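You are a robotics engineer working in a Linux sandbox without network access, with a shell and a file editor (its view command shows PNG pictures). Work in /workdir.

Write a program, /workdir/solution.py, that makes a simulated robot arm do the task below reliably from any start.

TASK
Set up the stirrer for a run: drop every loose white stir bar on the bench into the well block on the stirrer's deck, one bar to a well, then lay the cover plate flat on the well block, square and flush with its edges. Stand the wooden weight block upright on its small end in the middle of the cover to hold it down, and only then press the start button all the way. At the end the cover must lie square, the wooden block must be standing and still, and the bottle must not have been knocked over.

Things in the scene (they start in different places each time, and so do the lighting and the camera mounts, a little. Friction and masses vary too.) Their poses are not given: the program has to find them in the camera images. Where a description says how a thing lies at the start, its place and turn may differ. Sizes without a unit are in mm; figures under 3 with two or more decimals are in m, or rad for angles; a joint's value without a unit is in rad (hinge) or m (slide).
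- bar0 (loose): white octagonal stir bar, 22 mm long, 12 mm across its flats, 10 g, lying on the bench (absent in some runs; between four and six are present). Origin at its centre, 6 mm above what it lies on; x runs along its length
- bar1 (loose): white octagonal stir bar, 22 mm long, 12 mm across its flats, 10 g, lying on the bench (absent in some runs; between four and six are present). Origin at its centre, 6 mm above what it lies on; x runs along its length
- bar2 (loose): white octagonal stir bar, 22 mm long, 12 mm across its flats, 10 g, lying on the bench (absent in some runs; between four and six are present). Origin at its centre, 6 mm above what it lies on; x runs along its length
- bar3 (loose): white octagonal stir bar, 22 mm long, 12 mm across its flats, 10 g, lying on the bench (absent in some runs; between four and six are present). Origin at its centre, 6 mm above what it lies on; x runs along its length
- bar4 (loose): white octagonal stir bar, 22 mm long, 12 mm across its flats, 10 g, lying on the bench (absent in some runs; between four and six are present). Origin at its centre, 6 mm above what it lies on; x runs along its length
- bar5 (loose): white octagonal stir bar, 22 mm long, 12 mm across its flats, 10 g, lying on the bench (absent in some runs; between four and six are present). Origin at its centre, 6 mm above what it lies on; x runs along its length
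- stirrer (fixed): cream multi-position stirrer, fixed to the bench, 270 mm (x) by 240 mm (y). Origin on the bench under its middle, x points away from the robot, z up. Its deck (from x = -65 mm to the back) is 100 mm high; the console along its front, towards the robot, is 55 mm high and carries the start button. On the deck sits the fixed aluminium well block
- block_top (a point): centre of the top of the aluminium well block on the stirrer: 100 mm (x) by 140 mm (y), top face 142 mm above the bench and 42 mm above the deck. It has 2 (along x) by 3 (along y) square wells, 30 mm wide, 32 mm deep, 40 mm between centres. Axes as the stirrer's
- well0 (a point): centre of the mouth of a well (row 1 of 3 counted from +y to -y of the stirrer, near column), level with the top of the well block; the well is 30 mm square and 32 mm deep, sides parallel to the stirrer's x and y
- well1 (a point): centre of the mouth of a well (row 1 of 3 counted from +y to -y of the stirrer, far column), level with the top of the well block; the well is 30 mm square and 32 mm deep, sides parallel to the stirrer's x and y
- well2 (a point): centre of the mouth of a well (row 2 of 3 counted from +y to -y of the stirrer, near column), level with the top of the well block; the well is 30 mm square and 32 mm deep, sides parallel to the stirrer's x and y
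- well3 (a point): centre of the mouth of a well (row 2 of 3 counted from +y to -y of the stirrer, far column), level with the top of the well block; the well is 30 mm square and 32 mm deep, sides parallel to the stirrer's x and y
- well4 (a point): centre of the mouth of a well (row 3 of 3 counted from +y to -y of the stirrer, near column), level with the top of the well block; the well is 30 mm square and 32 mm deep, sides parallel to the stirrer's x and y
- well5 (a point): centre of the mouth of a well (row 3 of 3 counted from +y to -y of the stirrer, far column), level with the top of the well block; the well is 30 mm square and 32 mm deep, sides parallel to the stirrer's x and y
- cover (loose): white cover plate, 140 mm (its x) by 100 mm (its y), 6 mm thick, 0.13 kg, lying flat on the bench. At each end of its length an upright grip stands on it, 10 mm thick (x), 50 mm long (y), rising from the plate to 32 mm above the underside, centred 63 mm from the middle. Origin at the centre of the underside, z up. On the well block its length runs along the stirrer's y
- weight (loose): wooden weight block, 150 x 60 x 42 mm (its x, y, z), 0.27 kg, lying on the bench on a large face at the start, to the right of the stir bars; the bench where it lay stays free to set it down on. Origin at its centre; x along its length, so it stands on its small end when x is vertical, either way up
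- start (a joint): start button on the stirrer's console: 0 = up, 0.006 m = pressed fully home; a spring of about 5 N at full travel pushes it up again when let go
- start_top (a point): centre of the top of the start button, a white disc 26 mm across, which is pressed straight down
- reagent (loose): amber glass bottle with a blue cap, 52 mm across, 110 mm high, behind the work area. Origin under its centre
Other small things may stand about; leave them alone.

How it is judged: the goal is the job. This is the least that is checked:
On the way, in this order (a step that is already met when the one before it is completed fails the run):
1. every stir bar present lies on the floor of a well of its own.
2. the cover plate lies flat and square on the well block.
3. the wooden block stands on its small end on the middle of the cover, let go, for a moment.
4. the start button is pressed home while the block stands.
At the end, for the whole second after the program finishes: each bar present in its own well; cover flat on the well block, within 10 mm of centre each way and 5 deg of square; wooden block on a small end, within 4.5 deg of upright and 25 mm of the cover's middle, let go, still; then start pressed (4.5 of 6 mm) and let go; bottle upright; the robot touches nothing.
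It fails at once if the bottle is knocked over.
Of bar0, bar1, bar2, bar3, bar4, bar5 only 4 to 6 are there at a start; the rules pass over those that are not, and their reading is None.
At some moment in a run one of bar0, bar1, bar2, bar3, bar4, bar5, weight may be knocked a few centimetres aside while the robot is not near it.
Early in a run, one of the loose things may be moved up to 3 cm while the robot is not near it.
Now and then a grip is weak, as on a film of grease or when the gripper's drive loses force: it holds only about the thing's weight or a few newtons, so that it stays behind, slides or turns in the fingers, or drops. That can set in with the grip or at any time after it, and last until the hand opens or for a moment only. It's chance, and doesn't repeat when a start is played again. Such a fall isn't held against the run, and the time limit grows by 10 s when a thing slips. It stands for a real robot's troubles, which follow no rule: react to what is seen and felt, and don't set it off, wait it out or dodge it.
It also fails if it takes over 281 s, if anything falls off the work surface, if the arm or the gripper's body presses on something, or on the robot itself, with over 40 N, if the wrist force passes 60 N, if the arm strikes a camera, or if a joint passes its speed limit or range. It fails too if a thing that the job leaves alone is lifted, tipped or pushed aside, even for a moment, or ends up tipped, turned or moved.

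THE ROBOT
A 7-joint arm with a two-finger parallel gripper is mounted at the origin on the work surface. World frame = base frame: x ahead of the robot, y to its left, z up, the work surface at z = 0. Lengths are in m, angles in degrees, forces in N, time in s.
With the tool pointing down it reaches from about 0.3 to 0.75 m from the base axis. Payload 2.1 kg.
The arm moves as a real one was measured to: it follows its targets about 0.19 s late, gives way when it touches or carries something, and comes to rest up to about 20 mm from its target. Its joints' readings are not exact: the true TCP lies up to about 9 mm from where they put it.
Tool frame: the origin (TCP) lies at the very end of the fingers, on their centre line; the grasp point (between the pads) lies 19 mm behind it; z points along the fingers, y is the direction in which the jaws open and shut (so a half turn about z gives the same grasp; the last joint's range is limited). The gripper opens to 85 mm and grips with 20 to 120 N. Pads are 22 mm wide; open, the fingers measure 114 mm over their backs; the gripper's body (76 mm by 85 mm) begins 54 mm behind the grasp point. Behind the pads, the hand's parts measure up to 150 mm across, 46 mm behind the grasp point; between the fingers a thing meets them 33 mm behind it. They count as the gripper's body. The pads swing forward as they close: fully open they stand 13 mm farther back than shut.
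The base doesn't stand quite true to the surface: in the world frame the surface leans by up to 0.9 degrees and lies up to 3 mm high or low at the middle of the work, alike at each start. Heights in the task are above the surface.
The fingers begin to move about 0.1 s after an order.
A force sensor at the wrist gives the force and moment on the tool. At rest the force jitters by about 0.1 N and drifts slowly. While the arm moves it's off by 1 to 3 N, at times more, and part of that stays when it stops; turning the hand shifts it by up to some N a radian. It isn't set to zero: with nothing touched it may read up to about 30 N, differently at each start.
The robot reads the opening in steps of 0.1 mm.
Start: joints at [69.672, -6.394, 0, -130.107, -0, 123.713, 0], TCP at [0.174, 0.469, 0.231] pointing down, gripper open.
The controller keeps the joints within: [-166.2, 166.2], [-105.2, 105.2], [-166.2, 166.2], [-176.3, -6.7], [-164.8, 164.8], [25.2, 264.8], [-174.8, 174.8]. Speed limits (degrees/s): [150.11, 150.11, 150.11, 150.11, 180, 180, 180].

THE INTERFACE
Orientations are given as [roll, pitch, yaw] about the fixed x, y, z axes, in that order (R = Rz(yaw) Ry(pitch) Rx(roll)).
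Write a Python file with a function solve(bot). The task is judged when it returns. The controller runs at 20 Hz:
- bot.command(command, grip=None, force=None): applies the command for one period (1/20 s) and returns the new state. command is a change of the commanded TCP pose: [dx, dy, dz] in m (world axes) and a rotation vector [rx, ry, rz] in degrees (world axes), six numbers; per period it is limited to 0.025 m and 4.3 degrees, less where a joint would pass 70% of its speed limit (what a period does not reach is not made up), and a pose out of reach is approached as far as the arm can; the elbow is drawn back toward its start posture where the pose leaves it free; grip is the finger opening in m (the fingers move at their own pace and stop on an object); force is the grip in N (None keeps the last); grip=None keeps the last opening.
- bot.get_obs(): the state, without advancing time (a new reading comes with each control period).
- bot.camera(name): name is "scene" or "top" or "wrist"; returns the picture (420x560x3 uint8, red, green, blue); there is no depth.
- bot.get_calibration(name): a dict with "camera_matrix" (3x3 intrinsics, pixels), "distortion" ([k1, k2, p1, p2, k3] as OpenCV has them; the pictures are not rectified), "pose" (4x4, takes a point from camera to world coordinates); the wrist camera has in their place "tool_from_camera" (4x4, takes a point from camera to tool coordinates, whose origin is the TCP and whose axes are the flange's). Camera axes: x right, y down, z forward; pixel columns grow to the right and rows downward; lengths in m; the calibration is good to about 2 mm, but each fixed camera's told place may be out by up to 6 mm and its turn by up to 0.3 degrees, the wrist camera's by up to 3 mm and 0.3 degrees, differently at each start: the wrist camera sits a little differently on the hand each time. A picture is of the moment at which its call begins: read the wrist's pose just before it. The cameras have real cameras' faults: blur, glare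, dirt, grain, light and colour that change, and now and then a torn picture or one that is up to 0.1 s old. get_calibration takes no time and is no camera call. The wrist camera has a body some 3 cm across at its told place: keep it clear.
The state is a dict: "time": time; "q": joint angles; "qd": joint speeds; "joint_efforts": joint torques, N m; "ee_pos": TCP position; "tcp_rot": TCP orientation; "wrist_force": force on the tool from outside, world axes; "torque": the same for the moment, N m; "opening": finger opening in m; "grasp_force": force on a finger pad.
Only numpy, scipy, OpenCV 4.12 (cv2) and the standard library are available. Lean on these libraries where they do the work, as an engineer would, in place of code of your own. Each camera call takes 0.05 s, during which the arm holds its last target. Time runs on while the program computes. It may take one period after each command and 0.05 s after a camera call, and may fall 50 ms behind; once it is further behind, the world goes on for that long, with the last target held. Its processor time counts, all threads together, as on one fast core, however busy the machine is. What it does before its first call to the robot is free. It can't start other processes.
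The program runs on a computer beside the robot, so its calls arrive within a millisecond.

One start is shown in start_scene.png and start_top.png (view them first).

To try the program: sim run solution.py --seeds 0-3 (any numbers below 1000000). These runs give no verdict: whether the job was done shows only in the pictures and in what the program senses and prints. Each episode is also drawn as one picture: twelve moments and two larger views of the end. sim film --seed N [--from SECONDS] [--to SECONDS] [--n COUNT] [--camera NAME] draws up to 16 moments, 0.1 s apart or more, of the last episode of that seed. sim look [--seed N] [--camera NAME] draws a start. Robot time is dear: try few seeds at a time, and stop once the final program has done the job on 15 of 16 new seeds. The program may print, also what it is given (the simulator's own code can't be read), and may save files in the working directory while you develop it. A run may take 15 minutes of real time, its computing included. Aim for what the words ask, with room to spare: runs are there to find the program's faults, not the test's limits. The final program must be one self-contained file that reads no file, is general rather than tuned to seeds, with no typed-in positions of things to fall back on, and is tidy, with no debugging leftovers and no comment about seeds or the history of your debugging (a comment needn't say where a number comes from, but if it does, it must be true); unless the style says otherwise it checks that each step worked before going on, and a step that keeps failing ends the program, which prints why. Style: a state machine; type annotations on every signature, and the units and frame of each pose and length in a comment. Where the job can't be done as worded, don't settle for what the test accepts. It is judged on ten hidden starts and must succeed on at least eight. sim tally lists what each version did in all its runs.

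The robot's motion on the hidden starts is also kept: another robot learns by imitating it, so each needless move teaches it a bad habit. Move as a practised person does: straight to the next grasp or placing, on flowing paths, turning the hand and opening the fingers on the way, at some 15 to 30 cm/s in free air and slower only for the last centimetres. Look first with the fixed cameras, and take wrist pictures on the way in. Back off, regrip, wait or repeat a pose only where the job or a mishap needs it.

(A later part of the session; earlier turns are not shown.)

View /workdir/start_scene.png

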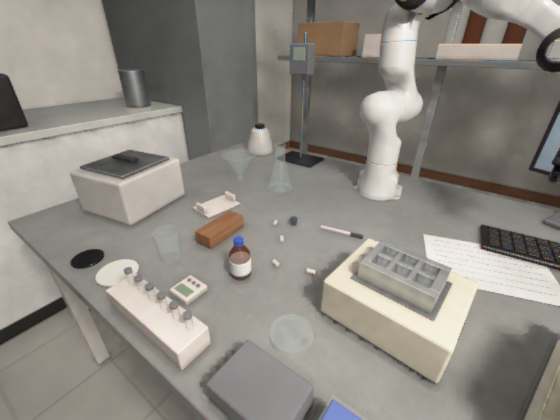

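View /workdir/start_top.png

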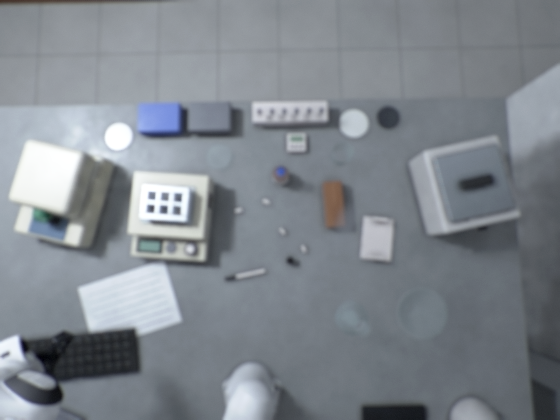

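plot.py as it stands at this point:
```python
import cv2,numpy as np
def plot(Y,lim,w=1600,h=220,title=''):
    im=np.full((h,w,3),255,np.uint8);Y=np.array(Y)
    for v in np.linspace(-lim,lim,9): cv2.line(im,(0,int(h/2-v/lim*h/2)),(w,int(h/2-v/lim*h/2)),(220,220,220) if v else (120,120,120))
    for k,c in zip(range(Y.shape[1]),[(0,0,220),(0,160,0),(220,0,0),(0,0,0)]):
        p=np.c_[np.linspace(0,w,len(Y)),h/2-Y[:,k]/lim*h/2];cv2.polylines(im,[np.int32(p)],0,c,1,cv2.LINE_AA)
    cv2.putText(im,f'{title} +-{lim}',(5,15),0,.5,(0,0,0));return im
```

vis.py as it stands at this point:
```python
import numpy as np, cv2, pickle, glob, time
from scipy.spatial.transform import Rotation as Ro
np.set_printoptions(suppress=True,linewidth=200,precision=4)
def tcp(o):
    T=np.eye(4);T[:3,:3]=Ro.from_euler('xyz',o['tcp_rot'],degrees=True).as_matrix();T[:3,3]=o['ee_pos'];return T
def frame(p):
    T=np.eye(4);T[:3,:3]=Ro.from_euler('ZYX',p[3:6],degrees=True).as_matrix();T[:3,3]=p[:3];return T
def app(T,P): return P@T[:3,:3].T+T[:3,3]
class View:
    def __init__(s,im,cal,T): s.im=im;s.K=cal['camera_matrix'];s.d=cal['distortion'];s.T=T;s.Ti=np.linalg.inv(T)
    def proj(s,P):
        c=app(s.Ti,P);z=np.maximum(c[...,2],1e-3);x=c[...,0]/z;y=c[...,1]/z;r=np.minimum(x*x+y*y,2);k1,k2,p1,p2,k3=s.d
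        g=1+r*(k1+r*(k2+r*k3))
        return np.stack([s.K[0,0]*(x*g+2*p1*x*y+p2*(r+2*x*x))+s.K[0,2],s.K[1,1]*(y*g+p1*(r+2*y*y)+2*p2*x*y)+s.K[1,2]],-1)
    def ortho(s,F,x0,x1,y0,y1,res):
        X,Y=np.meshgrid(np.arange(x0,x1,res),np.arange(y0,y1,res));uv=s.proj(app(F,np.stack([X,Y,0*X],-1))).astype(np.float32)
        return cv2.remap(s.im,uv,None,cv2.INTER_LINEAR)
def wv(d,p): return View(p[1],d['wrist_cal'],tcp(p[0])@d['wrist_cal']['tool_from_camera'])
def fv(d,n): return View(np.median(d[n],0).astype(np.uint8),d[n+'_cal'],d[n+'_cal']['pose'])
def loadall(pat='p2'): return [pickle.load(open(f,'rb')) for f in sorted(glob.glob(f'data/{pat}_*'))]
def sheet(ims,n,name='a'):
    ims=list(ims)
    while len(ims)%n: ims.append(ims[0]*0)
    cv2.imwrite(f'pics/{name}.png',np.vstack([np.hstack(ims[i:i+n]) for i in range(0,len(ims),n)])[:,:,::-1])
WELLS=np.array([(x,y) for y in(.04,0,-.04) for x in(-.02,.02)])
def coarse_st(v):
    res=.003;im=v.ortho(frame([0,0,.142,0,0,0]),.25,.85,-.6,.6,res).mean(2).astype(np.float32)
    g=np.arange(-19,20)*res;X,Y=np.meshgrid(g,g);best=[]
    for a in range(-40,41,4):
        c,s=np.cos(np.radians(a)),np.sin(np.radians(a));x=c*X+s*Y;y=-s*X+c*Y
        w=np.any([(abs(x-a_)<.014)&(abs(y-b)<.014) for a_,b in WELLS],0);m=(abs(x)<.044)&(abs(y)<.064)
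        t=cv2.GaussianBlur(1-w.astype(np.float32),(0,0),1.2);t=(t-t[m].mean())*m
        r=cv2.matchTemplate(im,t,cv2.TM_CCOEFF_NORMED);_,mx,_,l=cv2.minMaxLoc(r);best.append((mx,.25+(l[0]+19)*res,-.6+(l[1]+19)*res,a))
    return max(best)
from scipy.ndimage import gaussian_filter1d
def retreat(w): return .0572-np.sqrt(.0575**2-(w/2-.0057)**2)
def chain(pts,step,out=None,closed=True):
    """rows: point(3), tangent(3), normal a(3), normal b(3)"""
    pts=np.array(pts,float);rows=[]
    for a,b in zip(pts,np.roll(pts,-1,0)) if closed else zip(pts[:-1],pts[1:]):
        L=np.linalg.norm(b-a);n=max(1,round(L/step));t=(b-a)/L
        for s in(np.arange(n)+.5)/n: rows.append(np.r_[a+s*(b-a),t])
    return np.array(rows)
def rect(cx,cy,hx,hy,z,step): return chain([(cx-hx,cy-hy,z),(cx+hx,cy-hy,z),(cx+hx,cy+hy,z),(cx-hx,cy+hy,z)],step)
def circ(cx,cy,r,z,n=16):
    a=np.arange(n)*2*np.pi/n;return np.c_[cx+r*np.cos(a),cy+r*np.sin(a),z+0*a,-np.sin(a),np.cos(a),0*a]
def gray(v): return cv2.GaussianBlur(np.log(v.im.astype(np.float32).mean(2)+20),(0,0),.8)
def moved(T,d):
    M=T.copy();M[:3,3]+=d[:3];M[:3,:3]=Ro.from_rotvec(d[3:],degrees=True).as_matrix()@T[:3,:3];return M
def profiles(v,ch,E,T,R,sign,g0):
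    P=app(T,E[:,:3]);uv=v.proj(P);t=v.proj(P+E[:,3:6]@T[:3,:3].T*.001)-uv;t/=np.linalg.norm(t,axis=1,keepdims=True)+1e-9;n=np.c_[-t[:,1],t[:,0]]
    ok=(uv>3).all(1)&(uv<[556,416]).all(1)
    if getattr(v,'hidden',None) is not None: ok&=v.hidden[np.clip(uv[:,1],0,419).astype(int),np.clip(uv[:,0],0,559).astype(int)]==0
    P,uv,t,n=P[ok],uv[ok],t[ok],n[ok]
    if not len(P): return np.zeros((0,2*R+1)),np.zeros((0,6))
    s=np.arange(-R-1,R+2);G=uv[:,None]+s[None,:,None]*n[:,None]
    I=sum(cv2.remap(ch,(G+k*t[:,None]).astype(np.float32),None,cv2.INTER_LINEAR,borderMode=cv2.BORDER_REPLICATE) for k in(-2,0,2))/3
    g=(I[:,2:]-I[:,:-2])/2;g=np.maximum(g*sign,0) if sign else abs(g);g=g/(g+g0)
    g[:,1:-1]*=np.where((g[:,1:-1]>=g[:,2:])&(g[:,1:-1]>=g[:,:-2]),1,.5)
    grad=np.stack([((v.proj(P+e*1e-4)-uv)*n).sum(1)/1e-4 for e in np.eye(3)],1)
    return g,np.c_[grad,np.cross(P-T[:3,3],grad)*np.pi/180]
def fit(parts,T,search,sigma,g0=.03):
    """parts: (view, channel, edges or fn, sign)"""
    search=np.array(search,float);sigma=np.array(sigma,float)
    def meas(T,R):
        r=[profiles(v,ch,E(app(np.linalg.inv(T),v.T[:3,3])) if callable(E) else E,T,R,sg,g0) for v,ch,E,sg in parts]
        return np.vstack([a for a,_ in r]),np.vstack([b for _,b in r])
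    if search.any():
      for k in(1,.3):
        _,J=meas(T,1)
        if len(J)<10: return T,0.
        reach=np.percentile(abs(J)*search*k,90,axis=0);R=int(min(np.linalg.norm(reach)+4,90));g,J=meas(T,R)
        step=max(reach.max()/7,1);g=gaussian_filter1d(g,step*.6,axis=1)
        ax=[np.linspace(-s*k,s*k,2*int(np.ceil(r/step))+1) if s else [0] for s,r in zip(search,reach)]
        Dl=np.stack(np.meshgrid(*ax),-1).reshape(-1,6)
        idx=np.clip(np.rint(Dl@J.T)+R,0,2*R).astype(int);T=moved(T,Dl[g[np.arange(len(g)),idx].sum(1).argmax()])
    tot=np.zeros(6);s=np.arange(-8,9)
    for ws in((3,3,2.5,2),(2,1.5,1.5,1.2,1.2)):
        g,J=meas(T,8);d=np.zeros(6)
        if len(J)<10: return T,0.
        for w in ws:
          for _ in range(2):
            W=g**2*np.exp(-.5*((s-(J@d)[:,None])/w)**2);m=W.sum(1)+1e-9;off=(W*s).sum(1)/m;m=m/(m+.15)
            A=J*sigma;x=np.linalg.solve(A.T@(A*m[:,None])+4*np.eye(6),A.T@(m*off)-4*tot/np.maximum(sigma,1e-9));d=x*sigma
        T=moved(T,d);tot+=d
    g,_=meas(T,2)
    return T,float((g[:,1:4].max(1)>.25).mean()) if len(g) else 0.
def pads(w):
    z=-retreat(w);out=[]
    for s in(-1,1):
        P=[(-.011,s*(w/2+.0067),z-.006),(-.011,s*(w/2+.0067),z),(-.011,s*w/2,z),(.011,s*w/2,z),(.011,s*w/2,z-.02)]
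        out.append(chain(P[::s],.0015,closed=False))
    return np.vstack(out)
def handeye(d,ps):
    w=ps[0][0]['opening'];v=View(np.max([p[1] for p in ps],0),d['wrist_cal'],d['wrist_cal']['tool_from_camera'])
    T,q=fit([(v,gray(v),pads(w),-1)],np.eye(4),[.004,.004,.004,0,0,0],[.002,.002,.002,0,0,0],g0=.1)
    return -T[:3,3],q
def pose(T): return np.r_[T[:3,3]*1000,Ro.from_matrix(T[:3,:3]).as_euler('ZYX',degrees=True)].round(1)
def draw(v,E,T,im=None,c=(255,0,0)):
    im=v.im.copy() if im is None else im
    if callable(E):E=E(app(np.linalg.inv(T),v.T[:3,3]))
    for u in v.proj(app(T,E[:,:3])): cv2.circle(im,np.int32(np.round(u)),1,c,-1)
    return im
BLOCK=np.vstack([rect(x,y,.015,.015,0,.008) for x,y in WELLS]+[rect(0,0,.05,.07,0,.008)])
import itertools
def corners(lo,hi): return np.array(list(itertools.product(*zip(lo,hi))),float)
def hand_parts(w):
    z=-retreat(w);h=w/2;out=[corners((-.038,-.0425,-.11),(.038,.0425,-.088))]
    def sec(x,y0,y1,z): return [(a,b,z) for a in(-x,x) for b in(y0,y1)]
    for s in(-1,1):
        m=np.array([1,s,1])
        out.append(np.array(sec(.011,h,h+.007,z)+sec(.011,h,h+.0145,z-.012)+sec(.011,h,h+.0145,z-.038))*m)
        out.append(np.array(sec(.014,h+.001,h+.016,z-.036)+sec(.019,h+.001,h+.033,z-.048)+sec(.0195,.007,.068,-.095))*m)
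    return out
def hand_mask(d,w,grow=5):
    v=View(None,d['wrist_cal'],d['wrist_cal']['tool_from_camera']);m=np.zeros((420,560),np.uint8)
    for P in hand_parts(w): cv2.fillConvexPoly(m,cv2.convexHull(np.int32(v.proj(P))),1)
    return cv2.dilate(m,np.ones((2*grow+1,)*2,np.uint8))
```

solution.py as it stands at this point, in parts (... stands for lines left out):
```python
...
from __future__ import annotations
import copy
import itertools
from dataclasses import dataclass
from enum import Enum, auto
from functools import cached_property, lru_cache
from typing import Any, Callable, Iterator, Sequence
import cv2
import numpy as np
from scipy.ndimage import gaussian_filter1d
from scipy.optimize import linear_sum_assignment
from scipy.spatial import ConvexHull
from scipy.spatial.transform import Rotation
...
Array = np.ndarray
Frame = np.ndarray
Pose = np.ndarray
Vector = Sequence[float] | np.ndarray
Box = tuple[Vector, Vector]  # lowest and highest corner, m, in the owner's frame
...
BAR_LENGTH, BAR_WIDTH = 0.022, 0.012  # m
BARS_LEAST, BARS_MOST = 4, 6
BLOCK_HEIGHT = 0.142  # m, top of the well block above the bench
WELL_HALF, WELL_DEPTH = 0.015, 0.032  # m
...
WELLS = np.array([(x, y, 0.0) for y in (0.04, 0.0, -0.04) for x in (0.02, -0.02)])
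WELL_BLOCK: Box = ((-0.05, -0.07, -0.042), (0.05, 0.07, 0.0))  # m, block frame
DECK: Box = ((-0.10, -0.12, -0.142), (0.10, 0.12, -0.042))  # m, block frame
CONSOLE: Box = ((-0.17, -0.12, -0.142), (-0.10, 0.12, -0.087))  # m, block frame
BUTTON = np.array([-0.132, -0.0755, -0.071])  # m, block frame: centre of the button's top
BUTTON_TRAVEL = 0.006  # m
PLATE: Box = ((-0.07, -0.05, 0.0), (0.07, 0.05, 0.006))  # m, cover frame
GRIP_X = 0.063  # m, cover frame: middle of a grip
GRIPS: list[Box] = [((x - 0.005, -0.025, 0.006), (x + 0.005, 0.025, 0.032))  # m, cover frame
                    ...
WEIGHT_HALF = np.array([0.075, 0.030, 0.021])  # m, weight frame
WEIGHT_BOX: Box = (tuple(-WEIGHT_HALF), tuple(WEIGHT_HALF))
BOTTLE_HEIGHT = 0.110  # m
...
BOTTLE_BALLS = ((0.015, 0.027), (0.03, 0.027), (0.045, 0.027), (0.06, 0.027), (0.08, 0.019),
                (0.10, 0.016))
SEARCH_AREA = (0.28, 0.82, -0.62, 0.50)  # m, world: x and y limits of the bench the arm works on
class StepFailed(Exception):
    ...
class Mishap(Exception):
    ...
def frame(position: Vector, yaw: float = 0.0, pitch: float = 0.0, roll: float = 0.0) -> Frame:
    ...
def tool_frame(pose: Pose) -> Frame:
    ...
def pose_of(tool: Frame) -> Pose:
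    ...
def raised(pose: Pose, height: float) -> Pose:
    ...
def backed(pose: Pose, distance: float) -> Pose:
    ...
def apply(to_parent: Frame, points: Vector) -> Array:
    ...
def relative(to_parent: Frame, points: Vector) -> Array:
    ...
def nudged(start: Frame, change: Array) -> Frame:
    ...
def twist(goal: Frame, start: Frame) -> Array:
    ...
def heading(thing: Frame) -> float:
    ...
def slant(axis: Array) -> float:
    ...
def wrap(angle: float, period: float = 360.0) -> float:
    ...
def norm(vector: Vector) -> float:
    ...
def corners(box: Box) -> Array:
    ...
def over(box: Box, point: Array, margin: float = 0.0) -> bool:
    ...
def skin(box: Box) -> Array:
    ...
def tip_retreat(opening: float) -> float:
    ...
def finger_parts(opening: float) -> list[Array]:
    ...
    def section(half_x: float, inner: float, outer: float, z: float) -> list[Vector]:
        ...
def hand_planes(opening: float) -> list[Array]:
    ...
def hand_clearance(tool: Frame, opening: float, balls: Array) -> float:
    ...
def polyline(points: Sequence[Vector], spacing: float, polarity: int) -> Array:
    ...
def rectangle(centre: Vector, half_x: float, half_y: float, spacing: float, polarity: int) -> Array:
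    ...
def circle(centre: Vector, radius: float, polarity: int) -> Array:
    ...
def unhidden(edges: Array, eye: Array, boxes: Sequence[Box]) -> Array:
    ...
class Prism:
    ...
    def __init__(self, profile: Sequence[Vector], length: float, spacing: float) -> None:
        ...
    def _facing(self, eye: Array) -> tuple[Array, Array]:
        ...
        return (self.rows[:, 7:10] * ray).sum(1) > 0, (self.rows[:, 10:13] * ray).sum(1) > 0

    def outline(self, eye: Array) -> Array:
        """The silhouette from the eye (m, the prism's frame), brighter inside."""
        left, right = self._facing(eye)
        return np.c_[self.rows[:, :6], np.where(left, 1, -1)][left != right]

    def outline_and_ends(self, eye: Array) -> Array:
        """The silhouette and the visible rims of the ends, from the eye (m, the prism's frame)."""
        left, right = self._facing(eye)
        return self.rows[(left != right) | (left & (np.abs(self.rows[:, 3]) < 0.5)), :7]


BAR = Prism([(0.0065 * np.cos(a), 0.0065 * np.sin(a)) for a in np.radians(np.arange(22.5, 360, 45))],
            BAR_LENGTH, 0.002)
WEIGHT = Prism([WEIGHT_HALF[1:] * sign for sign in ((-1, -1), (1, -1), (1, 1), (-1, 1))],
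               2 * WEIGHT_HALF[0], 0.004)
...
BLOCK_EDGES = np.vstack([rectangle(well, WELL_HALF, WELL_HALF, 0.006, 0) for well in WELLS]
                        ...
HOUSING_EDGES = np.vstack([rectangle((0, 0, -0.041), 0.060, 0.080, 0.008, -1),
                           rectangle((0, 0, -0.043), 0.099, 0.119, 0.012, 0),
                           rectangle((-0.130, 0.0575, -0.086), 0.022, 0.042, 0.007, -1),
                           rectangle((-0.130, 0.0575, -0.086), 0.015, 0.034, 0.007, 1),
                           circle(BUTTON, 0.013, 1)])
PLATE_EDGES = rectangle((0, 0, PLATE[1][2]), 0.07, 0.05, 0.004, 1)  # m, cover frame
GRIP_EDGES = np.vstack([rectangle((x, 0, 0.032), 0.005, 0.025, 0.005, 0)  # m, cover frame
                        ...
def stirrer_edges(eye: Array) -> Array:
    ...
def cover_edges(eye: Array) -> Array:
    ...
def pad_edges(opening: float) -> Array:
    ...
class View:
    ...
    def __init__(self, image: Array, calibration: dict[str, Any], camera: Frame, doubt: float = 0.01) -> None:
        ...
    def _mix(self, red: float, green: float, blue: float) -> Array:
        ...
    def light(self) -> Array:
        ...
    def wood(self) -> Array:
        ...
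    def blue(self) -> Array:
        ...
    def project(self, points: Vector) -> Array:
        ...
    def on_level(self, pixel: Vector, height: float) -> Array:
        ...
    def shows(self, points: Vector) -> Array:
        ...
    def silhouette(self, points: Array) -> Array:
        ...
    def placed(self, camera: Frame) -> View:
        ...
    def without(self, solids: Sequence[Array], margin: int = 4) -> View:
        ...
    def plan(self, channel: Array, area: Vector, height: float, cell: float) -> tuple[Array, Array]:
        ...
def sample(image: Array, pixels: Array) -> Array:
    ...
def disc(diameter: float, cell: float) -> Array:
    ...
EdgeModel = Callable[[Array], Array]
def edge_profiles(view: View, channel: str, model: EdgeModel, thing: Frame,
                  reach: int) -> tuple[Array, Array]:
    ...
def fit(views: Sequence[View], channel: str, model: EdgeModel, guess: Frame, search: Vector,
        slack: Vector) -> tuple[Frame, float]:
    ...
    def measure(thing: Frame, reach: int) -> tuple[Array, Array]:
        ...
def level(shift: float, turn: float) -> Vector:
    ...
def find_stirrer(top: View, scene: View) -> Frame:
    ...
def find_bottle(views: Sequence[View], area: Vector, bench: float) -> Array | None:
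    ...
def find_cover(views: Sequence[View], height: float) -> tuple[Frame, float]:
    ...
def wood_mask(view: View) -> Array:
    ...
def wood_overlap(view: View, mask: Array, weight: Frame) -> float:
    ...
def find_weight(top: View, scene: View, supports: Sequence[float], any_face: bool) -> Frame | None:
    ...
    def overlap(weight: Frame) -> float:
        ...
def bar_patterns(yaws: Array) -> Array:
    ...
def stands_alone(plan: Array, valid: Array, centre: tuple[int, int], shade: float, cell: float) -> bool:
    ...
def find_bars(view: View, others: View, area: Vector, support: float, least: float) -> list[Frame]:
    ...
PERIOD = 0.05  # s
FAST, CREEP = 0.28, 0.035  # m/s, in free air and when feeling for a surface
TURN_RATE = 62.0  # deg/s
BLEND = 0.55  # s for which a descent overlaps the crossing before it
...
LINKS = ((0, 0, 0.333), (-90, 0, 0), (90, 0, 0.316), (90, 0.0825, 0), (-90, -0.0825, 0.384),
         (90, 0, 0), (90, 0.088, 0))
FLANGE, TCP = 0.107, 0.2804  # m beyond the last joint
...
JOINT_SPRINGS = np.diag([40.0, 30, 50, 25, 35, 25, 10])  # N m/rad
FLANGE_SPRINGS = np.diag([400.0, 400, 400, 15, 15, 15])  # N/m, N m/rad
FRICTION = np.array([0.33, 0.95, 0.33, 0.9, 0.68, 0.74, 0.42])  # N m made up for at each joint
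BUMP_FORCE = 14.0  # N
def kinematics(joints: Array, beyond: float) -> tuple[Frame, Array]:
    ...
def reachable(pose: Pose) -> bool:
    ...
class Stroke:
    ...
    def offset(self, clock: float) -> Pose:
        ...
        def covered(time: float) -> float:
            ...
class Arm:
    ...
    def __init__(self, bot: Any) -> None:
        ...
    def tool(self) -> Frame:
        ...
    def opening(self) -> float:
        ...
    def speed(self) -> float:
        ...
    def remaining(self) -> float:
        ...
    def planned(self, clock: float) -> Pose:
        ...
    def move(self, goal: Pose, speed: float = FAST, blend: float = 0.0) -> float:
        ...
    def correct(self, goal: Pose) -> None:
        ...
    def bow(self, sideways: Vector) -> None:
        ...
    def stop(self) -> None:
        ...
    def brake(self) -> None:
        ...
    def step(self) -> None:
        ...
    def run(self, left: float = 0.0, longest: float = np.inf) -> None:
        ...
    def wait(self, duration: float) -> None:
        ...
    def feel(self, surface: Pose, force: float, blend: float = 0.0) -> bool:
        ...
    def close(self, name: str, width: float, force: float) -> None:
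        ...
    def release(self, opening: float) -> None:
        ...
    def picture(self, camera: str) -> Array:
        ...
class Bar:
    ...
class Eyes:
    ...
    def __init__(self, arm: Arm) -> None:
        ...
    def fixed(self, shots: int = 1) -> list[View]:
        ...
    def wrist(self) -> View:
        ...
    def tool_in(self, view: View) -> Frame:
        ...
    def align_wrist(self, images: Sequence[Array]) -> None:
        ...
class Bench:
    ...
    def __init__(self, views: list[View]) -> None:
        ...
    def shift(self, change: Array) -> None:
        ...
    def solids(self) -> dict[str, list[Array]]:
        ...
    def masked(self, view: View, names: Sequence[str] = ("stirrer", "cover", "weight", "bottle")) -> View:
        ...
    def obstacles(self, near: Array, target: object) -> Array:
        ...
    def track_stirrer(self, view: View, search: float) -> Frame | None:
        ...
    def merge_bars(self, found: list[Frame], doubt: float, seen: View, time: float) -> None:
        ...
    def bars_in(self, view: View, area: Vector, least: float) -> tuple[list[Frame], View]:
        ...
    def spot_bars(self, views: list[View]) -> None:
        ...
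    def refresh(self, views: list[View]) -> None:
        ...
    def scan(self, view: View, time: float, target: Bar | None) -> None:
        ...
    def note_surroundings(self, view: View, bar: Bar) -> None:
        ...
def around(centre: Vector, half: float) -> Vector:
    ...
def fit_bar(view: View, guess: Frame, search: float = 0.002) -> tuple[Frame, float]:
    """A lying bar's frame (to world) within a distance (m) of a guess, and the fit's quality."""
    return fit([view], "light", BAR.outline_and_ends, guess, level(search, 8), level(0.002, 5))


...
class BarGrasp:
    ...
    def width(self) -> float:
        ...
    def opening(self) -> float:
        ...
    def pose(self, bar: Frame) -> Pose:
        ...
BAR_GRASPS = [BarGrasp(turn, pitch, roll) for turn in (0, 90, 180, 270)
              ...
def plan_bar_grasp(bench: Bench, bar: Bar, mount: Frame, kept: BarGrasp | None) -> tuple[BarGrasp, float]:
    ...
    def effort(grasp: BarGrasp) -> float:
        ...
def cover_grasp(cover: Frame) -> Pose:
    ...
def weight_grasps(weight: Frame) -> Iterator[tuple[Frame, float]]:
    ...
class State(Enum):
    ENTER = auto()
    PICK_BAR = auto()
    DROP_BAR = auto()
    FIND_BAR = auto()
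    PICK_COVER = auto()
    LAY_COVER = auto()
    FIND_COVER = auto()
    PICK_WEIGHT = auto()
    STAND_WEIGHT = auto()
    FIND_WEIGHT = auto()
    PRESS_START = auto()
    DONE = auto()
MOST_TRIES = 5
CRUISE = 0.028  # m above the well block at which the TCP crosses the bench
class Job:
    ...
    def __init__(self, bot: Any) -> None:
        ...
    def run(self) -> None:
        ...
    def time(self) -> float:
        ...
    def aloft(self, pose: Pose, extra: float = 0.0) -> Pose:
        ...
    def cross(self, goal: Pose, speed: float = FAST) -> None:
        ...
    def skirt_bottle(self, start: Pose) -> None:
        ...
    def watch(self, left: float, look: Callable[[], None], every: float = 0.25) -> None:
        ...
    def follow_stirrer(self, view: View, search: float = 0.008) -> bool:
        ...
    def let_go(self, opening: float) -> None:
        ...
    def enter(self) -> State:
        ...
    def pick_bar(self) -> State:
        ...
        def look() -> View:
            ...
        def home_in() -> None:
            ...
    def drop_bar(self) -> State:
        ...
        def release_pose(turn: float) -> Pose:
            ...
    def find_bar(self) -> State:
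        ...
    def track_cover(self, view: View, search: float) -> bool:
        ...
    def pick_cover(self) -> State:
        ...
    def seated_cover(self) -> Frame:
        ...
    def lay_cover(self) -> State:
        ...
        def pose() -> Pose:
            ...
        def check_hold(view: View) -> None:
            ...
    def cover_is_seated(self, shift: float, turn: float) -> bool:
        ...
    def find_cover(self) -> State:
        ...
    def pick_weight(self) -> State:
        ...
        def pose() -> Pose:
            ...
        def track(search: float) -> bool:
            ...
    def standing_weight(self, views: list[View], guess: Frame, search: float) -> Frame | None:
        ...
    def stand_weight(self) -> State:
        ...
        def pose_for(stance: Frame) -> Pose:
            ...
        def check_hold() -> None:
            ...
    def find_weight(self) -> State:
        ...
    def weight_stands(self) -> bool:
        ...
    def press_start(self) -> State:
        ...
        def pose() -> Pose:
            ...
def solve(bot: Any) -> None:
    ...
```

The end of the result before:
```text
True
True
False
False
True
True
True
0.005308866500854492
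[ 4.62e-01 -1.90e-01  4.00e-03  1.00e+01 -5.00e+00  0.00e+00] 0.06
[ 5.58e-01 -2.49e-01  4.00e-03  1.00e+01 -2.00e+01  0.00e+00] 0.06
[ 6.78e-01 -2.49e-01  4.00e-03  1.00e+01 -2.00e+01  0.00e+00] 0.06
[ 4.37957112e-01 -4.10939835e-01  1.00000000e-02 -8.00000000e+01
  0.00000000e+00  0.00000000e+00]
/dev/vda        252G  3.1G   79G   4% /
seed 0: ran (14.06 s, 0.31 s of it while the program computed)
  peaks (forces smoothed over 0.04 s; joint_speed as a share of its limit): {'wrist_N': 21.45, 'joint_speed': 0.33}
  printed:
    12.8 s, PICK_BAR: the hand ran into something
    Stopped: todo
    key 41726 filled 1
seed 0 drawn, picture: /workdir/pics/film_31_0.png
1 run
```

```bash
cd /workdir; cat > rv.py <<'E'
import sys,pickle,numpy as np,cv2
from solution import *
from plot import plot
from vis import sheet,pose
def load(k): return pickle.load(open(f'data/r_{k}.pkl','rb'))
MOD=dict(stirrer_edges=stirrer_edges,cover_edges=cover_edges,outline=WEIGHT.outline,outline_and_ends=BAR.outline_and_ends)
def overlay(L,i):
    n,o,im,cur,snap=L['pics'][i];im=im.copy()
    for j,name,ch,cams,g,T,q,caller in L['fits']:
        if name not in MOD: continue
        if n=='wrist' and j==i and len(cams)==1: cam=cams[0]
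        elif n!='wrist' and len(cams)==2 and j==i+(n=='top'): cam=cams[n=='scene']
        else: continue
        v=View(im,L['cal'][n],cam);E=MOD[name](relative(T,cam[:3,3]))
        for u in v.project(apply(T,E[:,:3])): cv2.circle(im,np.int32(np.round(u)),int(n=='wrist' and name!='outline_and_ends'),(255,0,0) if q>.65 else (0,0,255),-1)
        cv2.putText(im,'%.2f'%q,np.int32(np.clip(v.project(T[:3,3]),20,400))+[15,0],0,.45,(255,255,0))
    cv2.putText(im,'%d %.2f %s'%(i,o['time'],cur),(5,15),0,.55,(0,255,0),2);return im
def events(L):
    for e in L['ev']: print('%.2f'%e[0],e[1])
def fits(L,t0=0,t1=999,name=''):
    for j,nm,ch,cams,g,T,q,caller in L['fits']:
        t=L['pics'][j][1]['time']
        if t0<=t<=t1 and name in nm: print(j,'%.2f'%t,caller,nm,pose(T),'d',np.round(twist(T,g)*[1e3,1e3,1e3,57,57,57],1),'%.2f'%q)
def curves(L,t0=0,t1=999,name='b'):
    O=[x for x in L['obs'] if t0<=x[0]['time']<=t1];t=np.array([x[0]['time'] for x in O]);P=np.array([x[0]['ee_pos'] for x in O]);W=np.array([x[2][:3] for x in O]);F=np.array([x[0]['wrist_force'] for x in O])-L['obs'][0][0]['wrist_force']
    g=np.arange(t[0],t[-1],.025);I=lambda Y:np.stack([np.interp(g,t,y) for y in np.array(Y).T],1)
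    v=np.r_[0,np.linalg.norm(np.diff(P,axis=0),axis=1)/np.diff(t)]
    cv2.imwrite(f'pics/{name}.png',np.vstack([plot(I(np.c_[P[:,2],v,[x[0]['opening'] for x in O]])-.2,.2,title=f'z,speed,open t {t[0]:.1f}-{t[-1]:.1f}'),plot(I((P-W)*1000),12,title='err'),plot(I(np.c_[F,[x[0]['grasp_force']/10 for x in O]]),12,title='F'),plot(I(np.array([x[3][:3] for x in O])*1000),20,title='cmd')]))
def show(L,t0=0,t1=999,cams=('wrist',),n=4,name='a',sc=.85):
    sheet([cv2.resize(overlay(L,i),None,fx=sc,fy=sc,interpolation=cv2.INTER_AREA) for i,p in enumerate(L['pics']) if p[0] in cams and t0<=p[1]['time']<=t1][:20],n,name)
E
python3 -c "
from rv import *
L=load(41726);events(L);fits(L,2);curves(L);show(L,2)"
```

View /workdir/pics/a.png

View /workdir/pics/b.png

```text
0.30 enter
2.62 pick_bar
2.62 plan (0, 0, 0) clr 12 at [0.48  0.063 0.003]
3.62 plan (0, 0, 0) clr 19 at [0.473 0.053 0.003]
5.83 feel True at [ 0.4708  0.0575 -0.002 ] dz 1.9
6.17 drop_bar
9.07 pick_bar
9.07 plan (0, 0, 0) clr 43 at [ 0.476 -0.008  0.003]
10.31 plan (0, 0, 0) clr 44 at [ 0.475 -0.008  0.003]
12.66 feel True at [ 0.474  -0.0067 -0.0019] dz 2.0
12.76 find_bar
8 2.12 align_wrist <lambda> [ 1.8  0.  -1.4  0.   0.   0. ] d [ 1.8  0.  -1.4  0.   0.   0. ] 1.00
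9 2.58 track_stirrer stirrer_edges [600.4 220.8 138.6  -9.3  -0.1  -0.2] d [ 6.5 -5.8 -3.4 -0.2 -0.   1.4] 0.88
10 3.52 fit_bar outline_and_ends [532.9 -40.8   2.6  35.2   0.    0. ] d [-0.6 -1.8  0.   0.   0.  -4.8] 1.00
10 3.52 fit_bar outline_and_ends [475.5  -7.9   2.6 -50.7   0.    0. ] d [-1.   1.2  0.   0.   0.  -0.7] 0.91
10 3.52 fit_bar outline_and_ends [473.2  52.7   2.6 -75.7   0.    0. ] d [ 1.2 -1.2  0.   0.   0.   4.3] 1.00
11 4.08 fit_bar outline_and_ends [471.4  56.    2.6 -75.9   0.    0. ] d [ 0.9 -0.3  0.   0.   0.  -5.8] 0.98
12 4.88 fit_bar outline_and_ends [471.   59.6   2.6 -72.8   0.    0. ] d [  0.2   4.7   0.    0.    0.  -12.7] 0.87
13 5.83 fit_bar outline_and_ends [470.7  61.4   4.5 -74.1   0.    0. ] d [-0.8  4.   0.   0.   0.  -0.1] 0.89
14 8.03 track_stirrer stirrer_edges [599.3 220.1 138.1  -9.2   0.1  -0.2] d [-1.1 -0.7 -0.5 -0.1  0.1  0.1] 0.73
15 8.43 track_stirrer stirrer_edges [599.8 220.3 139.4  -9.4  -0.4  -0.6] d [-0.5 -0.4  0.8 -0.7 -0.3 -0.1] 0.92
16 8.68 track_stirrer stirrer_edges [599.7 220.4 139.3  -9.4  -0.3  -0.6] d [-0.4 -0.1  0.4 -0.6 -0.2 -0.1] 0.91
19 9.03 find_weight outline [ 519.7 -246.7   17.6 -159.5    0.     0. ] d [-1.5 -1.5  0.   0.   0.   0.1] 1.00
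19 9.03 refresh cover_edges [ 561.9 -379.8   -3.4   10.4    0.     0. ] d [-3.5 -1.8  0.   0.   0.  -0.8] 0.94
20 10.21 fit_bar outline_and_ends [474.2  -9.1   2.6 -45.9   0.    0. ] d [-0.2  0.1  0.   0.   0.   4.1] 1.00
21 10.81 fit_bar outline_and_ends [472.6  -4.    2.6 -54.5   0.    0. ] d [-0.9  0.9  0.   0.   0.  -4.5] 0.91
23 12.66 fit_bar outline_and_ends [472.3   0.6   4.6 -49.1   0.    0. ] d [-1.9  7.4  0.   0.   0.   2.3] 0.85
```

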